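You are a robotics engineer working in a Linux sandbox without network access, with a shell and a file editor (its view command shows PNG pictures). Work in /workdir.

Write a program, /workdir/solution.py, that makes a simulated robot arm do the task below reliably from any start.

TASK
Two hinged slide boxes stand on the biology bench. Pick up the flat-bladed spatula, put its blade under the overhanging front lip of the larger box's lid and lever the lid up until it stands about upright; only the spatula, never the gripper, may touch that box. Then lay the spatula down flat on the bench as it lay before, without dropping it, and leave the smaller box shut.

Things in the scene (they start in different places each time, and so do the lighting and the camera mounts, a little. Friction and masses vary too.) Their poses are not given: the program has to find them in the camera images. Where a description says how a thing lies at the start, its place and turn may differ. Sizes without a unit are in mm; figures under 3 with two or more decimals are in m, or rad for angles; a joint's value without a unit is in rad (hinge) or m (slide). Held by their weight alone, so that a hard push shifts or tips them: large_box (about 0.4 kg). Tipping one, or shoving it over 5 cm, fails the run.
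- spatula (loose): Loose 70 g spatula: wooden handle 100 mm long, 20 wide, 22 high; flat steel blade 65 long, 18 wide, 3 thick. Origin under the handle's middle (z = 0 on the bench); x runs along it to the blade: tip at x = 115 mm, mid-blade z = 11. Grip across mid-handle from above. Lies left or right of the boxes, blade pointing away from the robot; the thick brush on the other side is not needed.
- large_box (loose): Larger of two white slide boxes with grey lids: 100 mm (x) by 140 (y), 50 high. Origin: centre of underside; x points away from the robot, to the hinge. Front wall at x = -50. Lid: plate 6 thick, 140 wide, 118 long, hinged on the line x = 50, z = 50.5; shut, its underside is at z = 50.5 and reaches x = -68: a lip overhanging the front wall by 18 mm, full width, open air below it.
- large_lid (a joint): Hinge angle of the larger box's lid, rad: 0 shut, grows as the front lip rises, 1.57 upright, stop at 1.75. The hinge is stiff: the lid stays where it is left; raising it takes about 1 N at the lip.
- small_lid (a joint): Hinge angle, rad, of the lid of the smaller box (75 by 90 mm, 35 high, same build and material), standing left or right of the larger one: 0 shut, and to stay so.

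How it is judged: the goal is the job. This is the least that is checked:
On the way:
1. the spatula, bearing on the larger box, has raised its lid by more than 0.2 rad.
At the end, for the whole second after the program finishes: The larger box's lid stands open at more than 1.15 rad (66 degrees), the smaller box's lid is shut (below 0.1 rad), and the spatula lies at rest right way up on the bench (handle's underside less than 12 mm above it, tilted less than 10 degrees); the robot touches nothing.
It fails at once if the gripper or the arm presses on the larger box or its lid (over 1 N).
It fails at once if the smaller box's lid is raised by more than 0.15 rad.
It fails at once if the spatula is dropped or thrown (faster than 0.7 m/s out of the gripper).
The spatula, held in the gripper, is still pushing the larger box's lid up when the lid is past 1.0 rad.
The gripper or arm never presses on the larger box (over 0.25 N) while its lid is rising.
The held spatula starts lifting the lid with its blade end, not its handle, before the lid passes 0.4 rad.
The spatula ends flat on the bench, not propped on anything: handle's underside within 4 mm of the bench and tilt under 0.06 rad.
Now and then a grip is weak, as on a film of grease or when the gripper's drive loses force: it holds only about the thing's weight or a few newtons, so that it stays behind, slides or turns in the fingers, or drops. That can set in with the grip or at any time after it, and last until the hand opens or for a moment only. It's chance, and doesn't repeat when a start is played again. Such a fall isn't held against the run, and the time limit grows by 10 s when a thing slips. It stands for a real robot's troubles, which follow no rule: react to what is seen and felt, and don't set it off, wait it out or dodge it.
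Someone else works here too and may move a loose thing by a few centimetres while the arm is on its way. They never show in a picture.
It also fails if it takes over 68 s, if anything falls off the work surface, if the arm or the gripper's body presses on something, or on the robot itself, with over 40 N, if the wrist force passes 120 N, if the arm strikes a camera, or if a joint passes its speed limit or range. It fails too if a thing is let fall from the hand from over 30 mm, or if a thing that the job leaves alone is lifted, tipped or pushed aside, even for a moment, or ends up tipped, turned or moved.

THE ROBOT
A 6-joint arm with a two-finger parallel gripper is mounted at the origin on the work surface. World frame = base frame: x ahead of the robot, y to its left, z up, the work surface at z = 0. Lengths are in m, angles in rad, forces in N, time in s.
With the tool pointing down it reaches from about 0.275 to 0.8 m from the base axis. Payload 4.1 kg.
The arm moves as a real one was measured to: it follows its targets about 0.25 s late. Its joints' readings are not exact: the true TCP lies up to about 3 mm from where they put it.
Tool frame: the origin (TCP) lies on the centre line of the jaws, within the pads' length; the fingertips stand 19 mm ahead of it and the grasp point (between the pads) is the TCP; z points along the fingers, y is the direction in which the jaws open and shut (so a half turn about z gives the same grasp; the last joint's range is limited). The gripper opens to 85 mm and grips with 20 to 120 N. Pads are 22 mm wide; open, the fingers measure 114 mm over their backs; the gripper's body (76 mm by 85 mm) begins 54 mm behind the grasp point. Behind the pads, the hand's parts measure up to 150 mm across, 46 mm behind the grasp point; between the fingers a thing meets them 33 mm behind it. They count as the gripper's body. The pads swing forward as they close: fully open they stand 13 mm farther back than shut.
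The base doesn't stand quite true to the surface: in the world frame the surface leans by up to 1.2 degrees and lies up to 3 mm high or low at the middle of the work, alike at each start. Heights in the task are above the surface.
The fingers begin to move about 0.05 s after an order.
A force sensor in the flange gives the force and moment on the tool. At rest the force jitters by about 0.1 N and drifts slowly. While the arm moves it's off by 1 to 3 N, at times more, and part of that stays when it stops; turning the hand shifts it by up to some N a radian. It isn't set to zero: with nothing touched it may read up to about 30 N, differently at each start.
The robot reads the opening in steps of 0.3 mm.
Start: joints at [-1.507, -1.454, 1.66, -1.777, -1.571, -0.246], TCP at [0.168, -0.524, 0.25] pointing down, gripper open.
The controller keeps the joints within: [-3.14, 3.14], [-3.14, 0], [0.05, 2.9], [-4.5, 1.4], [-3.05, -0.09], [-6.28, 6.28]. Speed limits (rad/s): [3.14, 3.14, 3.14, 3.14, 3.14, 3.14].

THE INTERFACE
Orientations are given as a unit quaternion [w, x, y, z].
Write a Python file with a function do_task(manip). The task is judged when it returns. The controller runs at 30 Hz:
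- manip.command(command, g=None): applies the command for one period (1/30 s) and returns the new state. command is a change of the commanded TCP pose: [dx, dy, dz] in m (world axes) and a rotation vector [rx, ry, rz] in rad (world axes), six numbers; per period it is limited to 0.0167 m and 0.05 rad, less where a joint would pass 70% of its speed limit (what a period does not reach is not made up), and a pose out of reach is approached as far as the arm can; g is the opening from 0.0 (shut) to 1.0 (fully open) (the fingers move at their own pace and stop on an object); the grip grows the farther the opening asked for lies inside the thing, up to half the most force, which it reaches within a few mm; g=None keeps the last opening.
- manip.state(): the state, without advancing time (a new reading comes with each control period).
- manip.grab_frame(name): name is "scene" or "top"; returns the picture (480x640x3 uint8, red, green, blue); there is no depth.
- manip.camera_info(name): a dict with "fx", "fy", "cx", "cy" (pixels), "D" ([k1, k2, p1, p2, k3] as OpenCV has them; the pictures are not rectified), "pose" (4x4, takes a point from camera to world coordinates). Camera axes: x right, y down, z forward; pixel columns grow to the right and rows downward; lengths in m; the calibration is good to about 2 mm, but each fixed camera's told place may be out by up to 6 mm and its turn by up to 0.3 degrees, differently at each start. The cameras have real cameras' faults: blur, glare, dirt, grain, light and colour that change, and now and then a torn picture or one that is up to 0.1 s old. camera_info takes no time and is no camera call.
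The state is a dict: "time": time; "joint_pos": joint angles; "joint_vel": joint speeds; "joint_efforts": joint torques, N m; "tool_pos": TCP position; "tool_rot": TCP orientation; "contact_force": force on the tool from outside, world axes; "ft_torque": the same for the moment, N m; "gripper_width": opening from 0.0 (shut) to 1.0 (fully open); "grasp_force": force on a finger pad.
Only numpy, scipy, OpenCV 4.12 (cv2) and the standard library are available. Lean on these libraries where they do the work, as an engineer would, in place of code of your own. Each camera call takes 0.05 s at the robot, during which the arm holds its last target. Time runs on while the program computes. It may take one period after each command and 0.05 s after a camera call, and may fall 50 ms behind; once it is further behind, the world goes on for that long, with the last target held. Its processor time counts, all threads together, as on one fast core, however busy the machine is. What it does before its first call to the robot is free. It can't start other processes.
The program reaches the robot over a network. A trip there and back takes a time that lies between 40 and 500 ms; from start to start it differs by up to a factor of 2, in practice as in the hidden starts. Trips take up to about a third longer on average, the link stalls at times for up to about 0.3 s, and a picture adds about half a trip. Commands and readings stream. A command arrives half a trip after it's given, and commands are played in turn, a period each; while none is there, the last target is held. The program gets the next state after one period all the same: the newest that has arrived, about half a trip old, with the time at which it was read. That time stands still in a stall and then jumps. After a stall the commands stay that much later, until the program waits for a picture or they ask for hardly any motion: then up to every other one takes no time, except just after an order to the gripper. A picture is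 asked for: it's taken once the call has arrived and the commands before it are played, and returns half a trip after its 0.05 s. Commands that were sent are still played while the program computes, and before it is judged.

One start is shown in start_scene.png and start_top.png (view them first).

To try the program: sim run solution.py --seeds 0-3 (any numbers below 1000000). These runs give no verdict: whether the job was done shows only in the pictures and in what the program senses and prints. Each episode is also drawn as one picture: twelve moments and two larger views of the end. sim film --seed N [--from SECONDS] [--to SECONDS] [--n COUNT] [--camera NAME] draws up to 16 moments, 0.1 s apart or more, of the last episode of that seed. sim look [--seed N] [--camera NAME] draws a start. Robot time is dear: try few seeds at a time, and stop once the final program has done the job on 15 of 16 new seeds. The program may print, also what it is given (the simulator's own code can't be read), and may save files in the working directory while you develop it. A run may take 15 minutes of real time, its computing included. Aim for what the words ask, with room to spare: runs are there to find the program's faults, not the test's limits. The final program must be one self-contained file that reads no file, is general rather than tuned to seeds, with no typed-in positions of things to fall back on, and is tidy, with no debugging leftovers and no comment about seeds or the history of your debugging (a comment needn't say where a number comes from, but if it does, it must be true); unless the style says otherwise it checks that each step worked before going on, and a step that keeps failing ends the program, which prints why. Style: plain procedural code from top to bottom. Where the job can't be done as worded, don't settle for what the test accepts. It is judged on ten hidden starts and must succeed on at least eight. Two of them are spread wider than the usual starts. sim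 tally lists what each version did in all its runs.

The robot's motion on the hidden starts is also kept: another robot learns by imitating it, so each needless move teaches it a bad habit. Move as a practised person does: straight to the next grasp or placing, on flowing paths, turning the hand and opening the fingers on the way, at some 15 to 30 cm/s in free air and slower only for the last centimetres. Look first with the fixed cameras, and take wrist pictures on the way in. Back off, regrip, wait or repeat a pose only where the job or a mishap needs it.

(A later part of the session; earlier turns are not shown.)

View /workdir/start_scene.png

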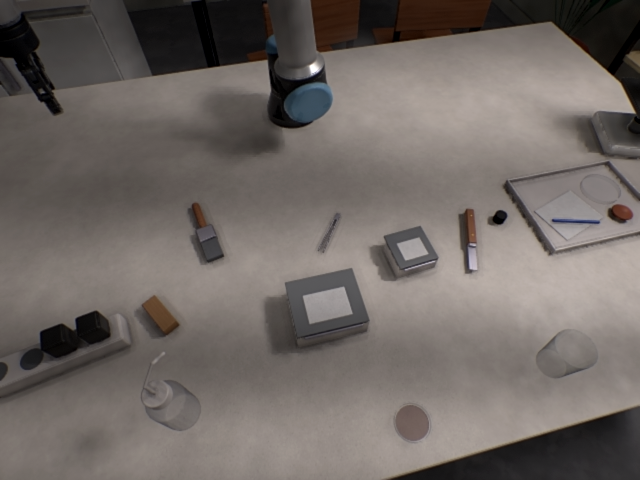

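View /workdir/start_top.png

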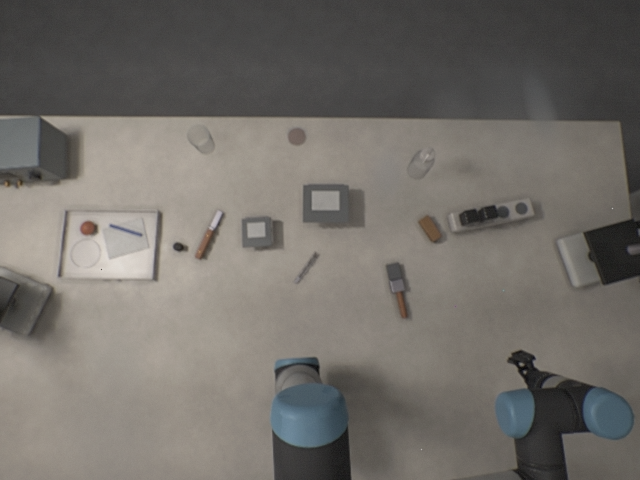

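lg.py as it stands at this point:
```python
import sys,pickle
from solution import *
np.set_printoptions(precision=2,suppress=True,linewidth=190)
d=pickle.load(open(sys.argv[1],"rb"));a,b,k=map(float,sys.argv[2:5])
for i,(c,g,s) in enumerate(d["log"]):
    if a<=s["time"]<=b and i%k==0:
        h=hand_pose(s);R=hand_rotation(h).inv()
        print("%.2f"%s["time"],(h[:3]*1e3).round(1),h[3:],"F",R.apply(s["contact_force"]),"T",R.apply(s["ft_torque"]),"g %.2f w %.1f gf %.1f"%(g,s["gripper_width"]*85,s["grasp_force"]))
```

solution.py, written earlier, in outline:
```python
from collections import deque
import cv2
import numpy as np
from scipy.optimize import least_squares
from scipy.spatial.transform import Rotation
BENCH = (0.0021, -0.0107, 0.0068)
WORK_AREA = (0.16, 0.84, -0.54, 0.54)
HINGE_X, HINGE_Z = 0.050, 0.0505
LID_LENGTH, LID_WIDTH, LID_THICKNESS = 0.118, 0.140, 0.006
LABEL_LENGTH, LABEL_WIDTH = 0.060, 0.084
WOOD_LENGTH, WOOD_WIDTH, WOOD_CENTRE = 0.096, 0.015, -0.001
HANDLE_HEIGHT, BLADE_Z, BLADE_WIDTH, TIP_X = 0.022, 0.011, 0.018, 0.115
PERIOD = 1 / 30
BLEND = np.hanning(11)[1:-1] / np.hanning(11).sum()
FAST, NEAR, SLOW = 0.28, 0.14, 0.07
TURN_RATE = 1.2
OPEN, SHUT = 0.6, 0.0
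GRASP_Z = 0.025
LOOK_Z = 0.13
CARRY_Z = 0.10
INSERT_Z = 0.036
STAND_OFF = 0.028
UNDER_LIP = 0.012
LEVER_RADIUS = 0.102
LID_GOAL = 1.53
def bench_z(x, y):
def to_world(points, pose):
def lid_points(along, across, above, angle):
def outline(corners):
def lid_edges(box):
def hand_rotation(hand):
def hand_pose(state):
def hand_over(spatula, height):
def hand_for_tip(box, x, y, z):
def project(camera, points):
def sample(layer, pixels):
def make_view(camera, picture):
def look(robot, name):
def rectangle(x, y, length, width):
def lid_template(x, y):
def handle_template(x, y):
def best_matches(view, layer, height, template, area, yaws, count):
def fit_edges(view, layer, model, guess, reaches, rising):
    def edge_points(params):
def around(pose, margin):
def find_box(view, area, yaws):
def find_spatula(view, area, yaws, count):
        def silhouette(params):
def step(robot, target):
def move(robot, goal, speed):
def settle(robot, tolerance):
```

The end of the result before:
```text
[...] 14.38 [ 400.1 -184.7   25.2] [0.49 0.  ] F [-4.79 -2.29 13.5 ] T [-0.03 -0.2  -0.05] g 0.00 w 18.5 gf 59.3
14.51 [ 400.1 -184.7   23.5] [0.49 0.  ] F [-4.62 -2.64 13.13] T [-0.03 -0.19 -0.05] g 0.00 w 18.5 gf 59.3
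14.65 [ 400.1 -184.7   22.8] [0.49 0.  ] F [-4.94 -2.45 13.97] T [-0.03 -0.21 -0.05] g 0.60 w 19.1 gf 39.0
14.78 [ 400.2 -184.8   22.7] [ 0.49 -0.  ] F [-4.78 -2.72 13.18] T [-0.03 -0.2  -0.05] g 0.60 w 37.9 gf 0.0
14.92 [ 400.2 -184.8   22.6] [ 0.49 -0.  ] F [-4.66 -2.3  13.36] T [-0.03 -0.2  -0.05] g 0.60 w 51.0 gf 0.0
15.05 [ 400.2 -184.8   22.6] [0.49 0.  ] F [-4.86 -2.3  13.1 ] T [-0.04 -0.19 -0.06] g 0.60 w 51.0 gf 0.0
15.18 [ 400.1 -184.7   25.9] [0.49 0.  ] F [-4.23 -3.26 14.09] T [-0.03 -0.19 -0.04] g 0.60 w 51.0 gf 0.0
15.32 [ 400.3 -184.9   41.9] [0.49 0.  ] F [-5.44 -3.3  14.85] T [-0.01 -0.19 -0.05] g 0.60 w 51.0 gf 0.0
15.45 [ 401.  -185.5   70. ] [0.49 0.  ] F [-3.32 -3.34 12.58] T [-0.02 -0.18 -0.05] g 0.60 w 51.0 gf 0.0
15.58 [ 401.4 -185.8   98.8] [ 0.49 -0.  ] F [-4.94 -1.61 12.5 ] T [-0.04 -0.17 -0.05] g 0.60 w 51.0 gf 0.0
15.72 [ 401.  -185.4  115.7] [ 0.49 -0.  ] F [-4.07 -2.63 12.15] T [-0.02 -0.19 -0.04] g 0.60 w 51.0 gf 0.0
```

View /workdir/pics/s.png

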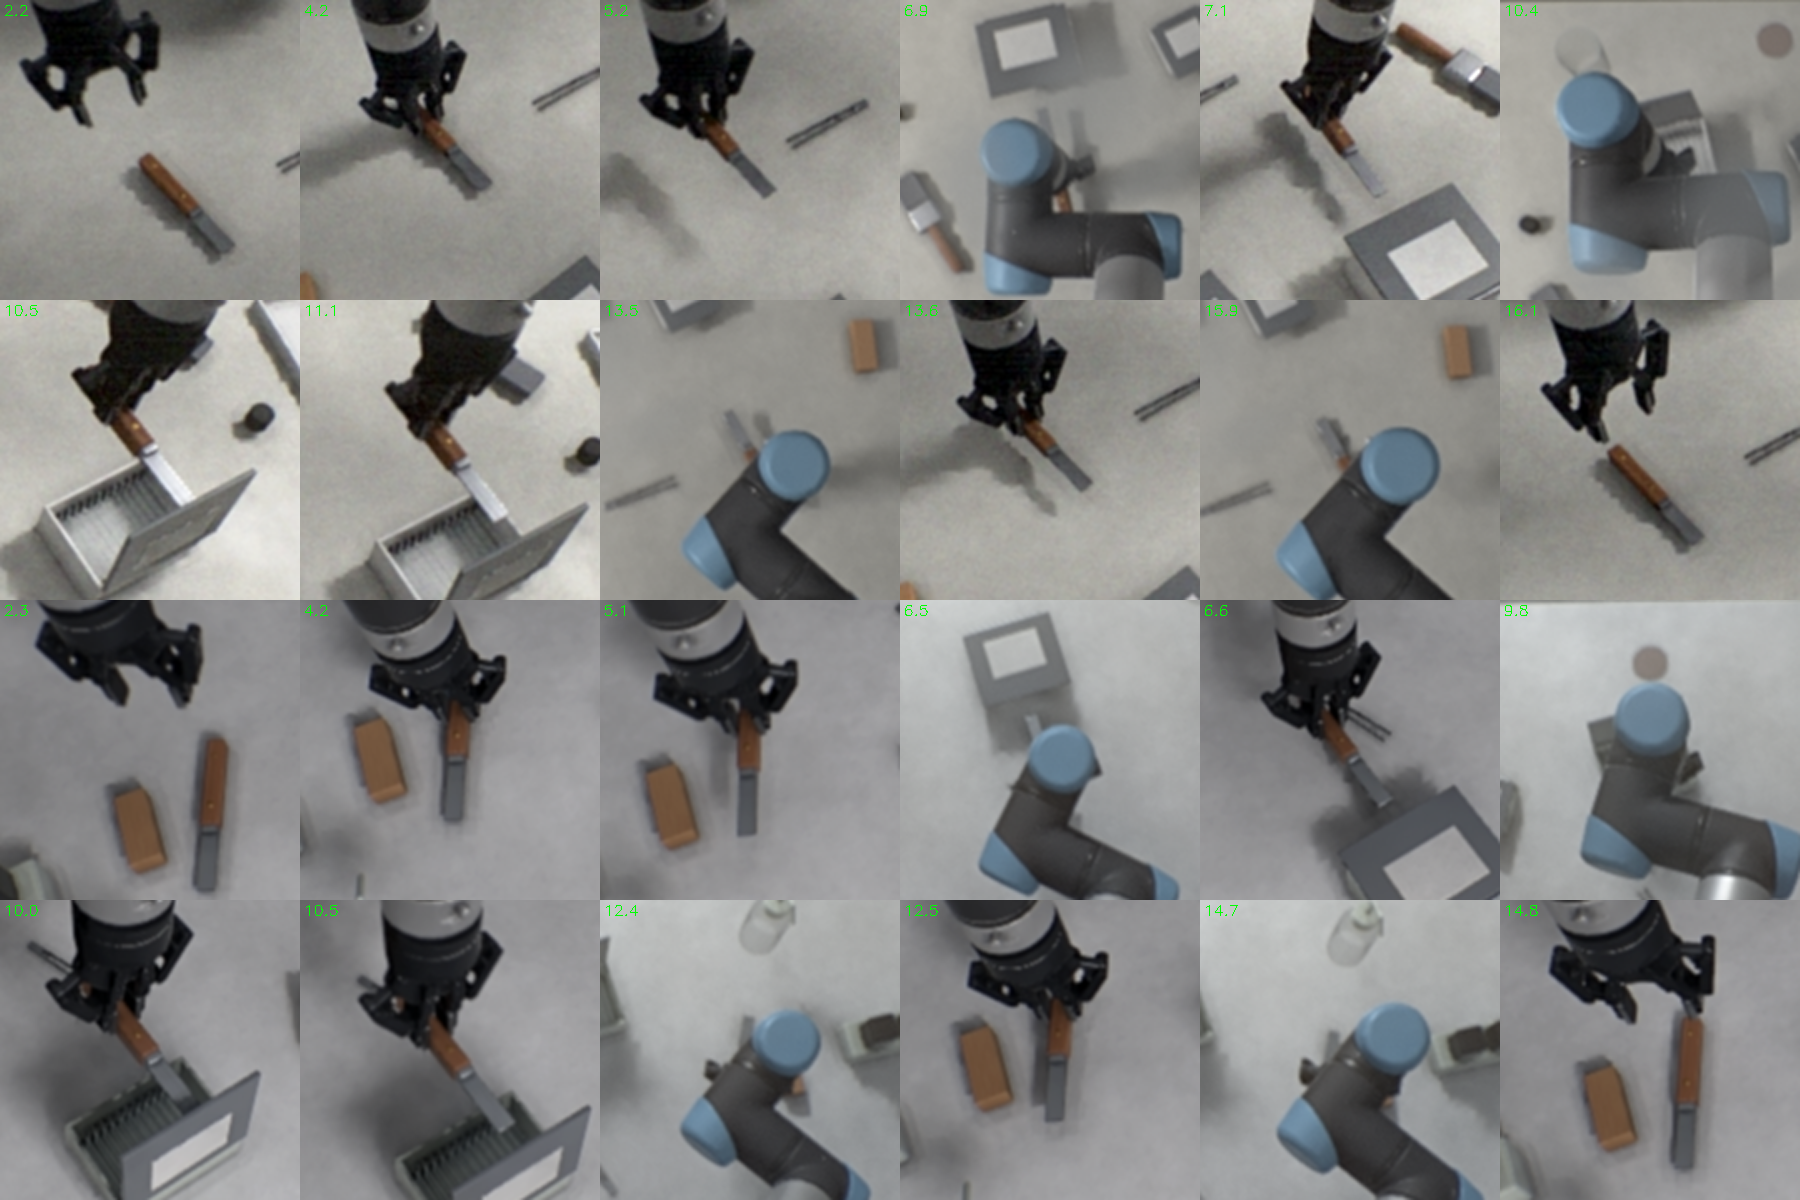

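```bash
cd /workdir; python3 lg.py rec/3386_6971.pkl 1.4 2.6 3; sim run dev.py --seeds 3-10 | grep -v -E "^    (spat|box) |drawn"
```

```text
1.47 [ 289.  -381.1  192.9] [-0.6 -0. ] F [ 1.21  0.99 13.2 ] T [ 0.2   0.01 -0.01] g 0.60 w 51.0 gf 0.0
1.57 [ 307.7 -358.7  183.9] [-0.49 -0.  ] F [-0.55  0.7  10.75] T [ 0.18  0.01 -0.01] g 0.60 w 51.0 gf 0.0
1.68 [ 325.  -338.   175.6] [-0.4 -0. ] F [ 0.47  1.01 11.72] T [ 0.18  0.02 -0.01] g 0.60 w 51.0 gf 0.0
1.77 [ 342.3 -317.3  167.4] [-0.3 -0. ] F [ 0.08  1.77 11.39] T [ 0.18  0.02 -0.  ] g 0.60 w 51.0 gf 0.0
1.87 [ 358.1 -298.4  159.8] [-0.21 -0.  ] F [ 0.19  2.07 11.4 ] T [ 0.2   0.02 -0.01] g 0.60 w 51.0 gf 0.0
1.98 [ 376.8 -276.   150.8] [-0.11 -0.  ] F [-1.73  0.29 13.07] T [0.2  0.02 0.  ] g 0.60 w 51.0 gf 0.0
2.22 [ 412.8 -232.   129.5] [ 0.09 -0.  ] F [-0.14 -1.01 12.34] T [0.28 0.13 0.02] g 0.60 w 51.0 gf 0.0
2.32 [ 419.9 -222.6  122.6] [0.13 0.  ] F [-0.32  0.01 11.34] T [0.25 0.08 0.01] g 0.60 w 51.0 gf 0.0
2.42 [ 423.8 -217.7  116.1] [ 0.16 -0.  ] F [-1.7  -0.51 10.44] T [0.22 0.05 0.01] g 0.60 w 51.0 gf 0.0
2.52 [ 426.5 -215.7  106.6] [ 0.17 -0.  ] F [-1.02  0.   10.81] T [0.22 0.02 0.01] g 0.60 w 51.0 gf 0.0
seed 3: ran (5.18 s, 0.06 s of it while the program computed)
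  peaks (forces smoothed over 0.04 s; joint_speed as a share of its limit): {'wrist_N': 1.14, 'joint_speed': 0.35}; upsets: ['spatula was moved 25 mm at 3.0 s']
  printed:
    Traceback (most recent call last):
      File "/workdir/dev.py", line 294, in do_task
        try: _do_task(w)
             ~~~~~~~~^^^
      File "/workdir/dev.py", line 239, in _do_task
        move(robot, hand_over(spatula, 0.06), NEAR)
                    ~~~~~~~~~^^^^^^^^^^^^^^^
      File "/workdir/dev.py", line 80, in hand_over
        return np.r_[to_world([0, 0, height], spatula), spatula[2], 0]
                     ~~~~~~~~^^^^^^^^^^^^^^^^^^^^^^^^^
      File "/workdir/dev.py", line 46, in to_world
        c, s = np.cos(pose[2]), np.sin(pose[2])
                      ~~~~^^^
    TypeError: 'NoneType' object is not subscriptable
    
    rec/3517_11088.pkl
seed 4: ran (17.36 s)
  peaks (forces smoothed over 0.04 s; joint_speed as a share of its limit): {'wrist_N': 8.61, 'joint_speed': 0.35}
  printed:
    rec/3283_11090.pkl
seed 5: ran (19.18 s, 0.05 s of it while the program computed)
  peaks (forces smoothed over 0.04 s; joint_speed as a share of its limit): {'wrist_N': 5.83, 'joint_speed': 0.26}
  printed:
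    rec/3370_11089.pkl
seed 6: ran (16.03 s, 0.05 s of it while the program computed)
  peaks (forces smoothed over 0.04 s; joint_speed as a share of its limit): {'wrist_N': 7.76, 'joint_speed': 0.23}
  printed:
    rec/3642_11092.pkl
seed 7: ran (19.95 s)
  peaks (forces smoothed over 0.04 s; joint_speed as a share of its limit): {'wrist_N': 5.46, 'joint_speed': 0.3}
  printed:
    rec/3238_11425.pkl
seed 8: ran (18.57 s, 0.05 s of it while the program computed)
  peaks (forces smoothed over 0.04 s; joint_speed as a share of its limit): {'wrist_N': 6.42, 'joint_speed': 0.35}; upsets: ['spatula was moved 16 mm at 3.7 s']
  printed:
    rec/3591_13419.pkl
seed 9: ran (16.29 s, 0.05 s of it while the program computed)
  peaks (forces smoothed over 0.04 s; joint_speed as a share of its limit): {'wrist_N': 5.37, 'joint_speed': 0.19}; upsets: ['spatula was moved 22 mm at 1.7 s']
  printed:
    rec/3376_13557.pkl
seed 10: ran (17.38 s)
  peaks (forces smoothed over 0.04 s; joint_speed as a share of its limit): {'wrist_N': 5.91, 'joint_speed': 0.27}
  printed:
    rec/3641_13750.pkl
8 run
```

```bash
cd /workdir; for a in "3517_11088 2.7 3.4" "3591_13419 3.4 4" "3376_13557 1.4 2"; do set -- $a; python3 lg.py rec/$1.pkl $2 $3 3 | cut -c1-40; python3 -c "
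import pickle;d=pickle.load(open('rec/$1.pkl','rb'));print([(s['time'],s['tool_pos'].round(3)) for n,p,s in d['pics'][2:4]])"; done
python3 - <<'E'
from solution import *
import pickle
d=pickle.load(open("rec/3517_11088.pkl","rb"))
v=make_view(d["info"]["scene"],d["pics"][2][1])
find_spatula(v,around([.343,.356],.14),.27+np.arange(-.6,.61,.15),3)
cv2.imwrite("pics/s.png",np.hstack([cv2.resize(x,None,fx=4,fy=4) for x in (d["pics"][2][1][40:240,350:550,::-1],cv2.cvtColor(np.uint8(np.clip(v["wood"][40:240,350:550]*600+80,0,255)),cv2.COLOR_GRAY2BGR))]))
E
```

View /workdir/pics/s.png

```text
2.73 [280.   19.4 176.6] [-0.31 -0.  ] F
2.83 [285.4  46.4 173. ] [-0.26 -0.  ] F
2.92 [290.9  73.3 169.5] [-0.22 -0.  ] F
3.02 [296.3 100.3 166. ] [-0.17 -0.  ] F
3.12 [301.7 127.4 162.5] [-0.12 -0.  ] F
3.23 [307.1 154.5 159. ] [-0.07 -0.  ] F
3.33 [312.5 181.7 155.5] [-0.03 -0.  ] F
[(3.8583, array([0.34 , 0.323, 0.134]))]
3.41 [292.1 159.  160.2] [-0.13 -0.  ] F
3.51 [296.9 186.4 156.7] [-0.08 -0.  ] F
3.61 [301.7 213.8 153.2] [-0.04 -0.  ] F
3.70 [306.1 239.  150. ] [0. 0.] F [ 7.6
[(4.0667, array([0.323, 0.336, 0.135])), (5.9667, array([0.336, 0.384, 0.026]))]
1.49 [ 358.9 -441.6  180.5] [-0.64 -0.  
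1.59 [ 383.4 -430.8  171.5] [-0.56 -0.  
1.69 [ 407.9 -420.1  162.6] [-0.48 -0.  
1.78 [ 430.4 -410.3  154.4] [-0.4 -0. ] 
[(2.0083, array([ 0.482, -0.387,  0.133])), (3.9333, array([ 0.493, -0.384,  0.02 ]))]
spat [0.3361 0.3705 0.2877 0.0954 0.0286] 0.16678787138330003 0.049436748
spat [0.3862 0.3769 0.1123 0.1295 0.0081] 0.7073169917928832 0.021831255
spat [0.2851 0.3654 0.1861 0.1313 0.0128] 0.4116998700935624 0.018466622
```

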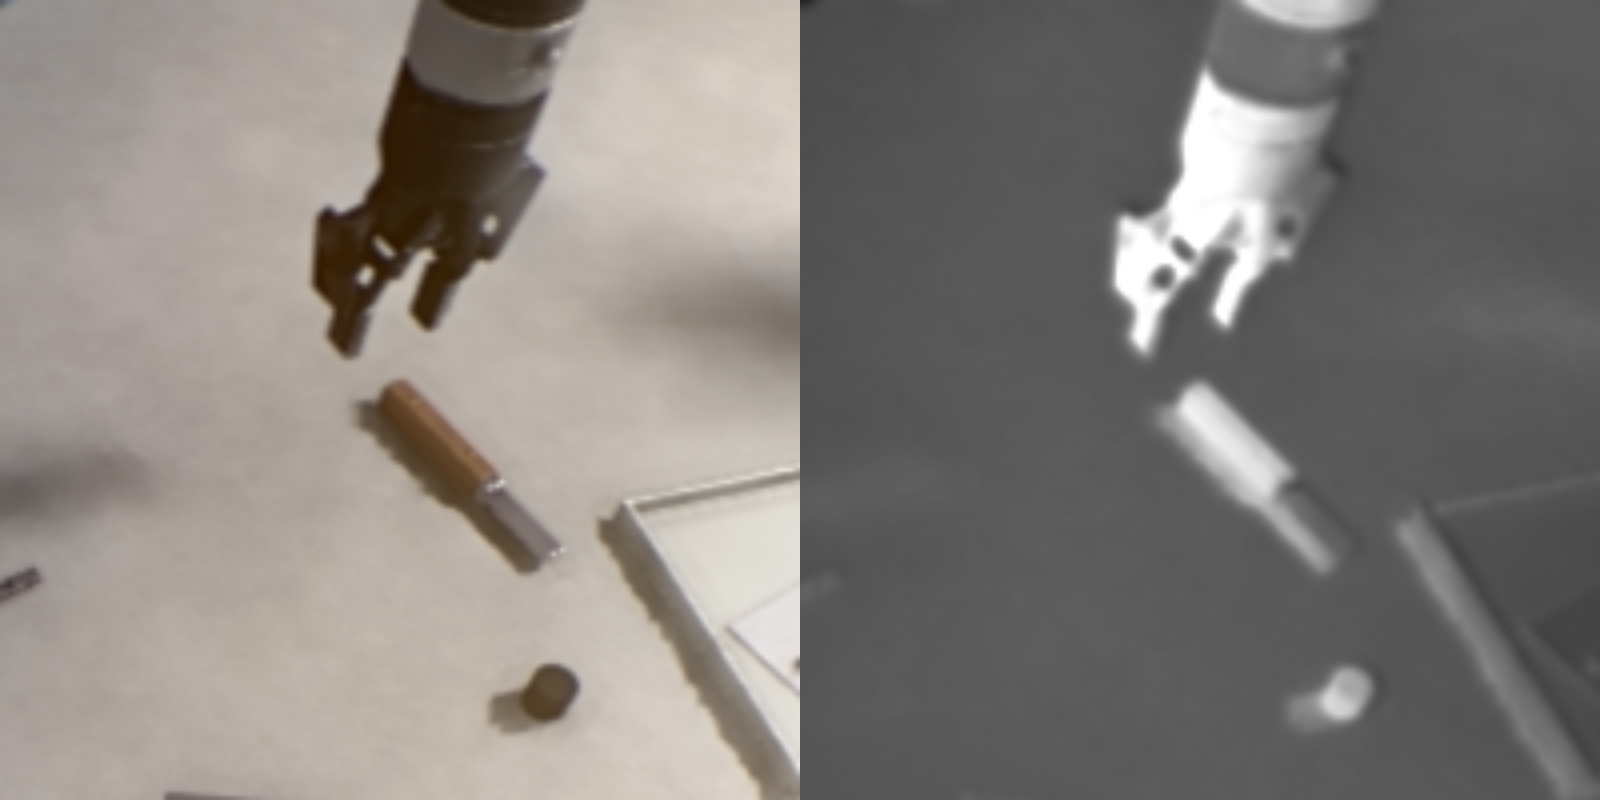

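```bash
cd /workdir; cat > t3.py <<'E'
from solution import *
import pickle,glob,time
def mv(camera,picture):
    smooth=cv2.GaussianBlur(picture.astype(np.float32),(3,3),0.7)
    red,green,blue=cv2.split(smooth); grey=(red+green+blue)/3
    some=smooth[::4,::4].reshape(-1,3); tone=some.mean(1); level=np.median(tone)+1
    bins=(tone//12).astype(int); used=np.flatnonzero(np.bincount(bins)>30)
    warm=red-.75*green-.25*blue; w=warm[::4,::4].ravel()
    cast=np.interp(np.arange(256),used*12+6,[np.median(w[bins==b]) for b in used]).astype(np.float32)
    return {"camera":camera,"grey":grey/level,"wood":(warm-cv2.LUT(grey.astype(np.uint8),cast))/(grey+.4*level)}
if __name__=="__main__":
  t=[]
  for f in sorted(glob.glob("rec/*.pkl")):
    d=pickle.load(open(f,"rb"))
    for k in (2,6):
        if k>=len(d["pics"]): k=1
        n,p,s=d["pics"][k]; t0=time.time(); v=mv(d["info"][n],p); dt=time.time()-t0
        h=hand_pose(s); c=project(d["info"][n],h[:3]+[.05,0,-.06*(k==2)]) if k>1 else np.array([450,150])
        g=lambda im:cv2.resize(cv2.getRectSubPix(im,(130,130),(float(c[0]),float(c[1]))),None,fx=1.7,fy=1.7)
        t+=[g(p)[...,::-1],cv2.cvtColor(np.uint8(np.clip(g(v["wood"])*500+60,0,255)),cv2.COLOR_GRAY2BGR)]
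  print(dt)
  while len(t)%8:t.append(t[0]*0)
  cv2.imwrite("pics/s.png",np.vstack([np.hstack(t[i:i+8]) for i in range(0,len(t),8)]))
E
python3 t3.py
```

View /workdir/pics/s.png

```text
0.004312753677368164
```

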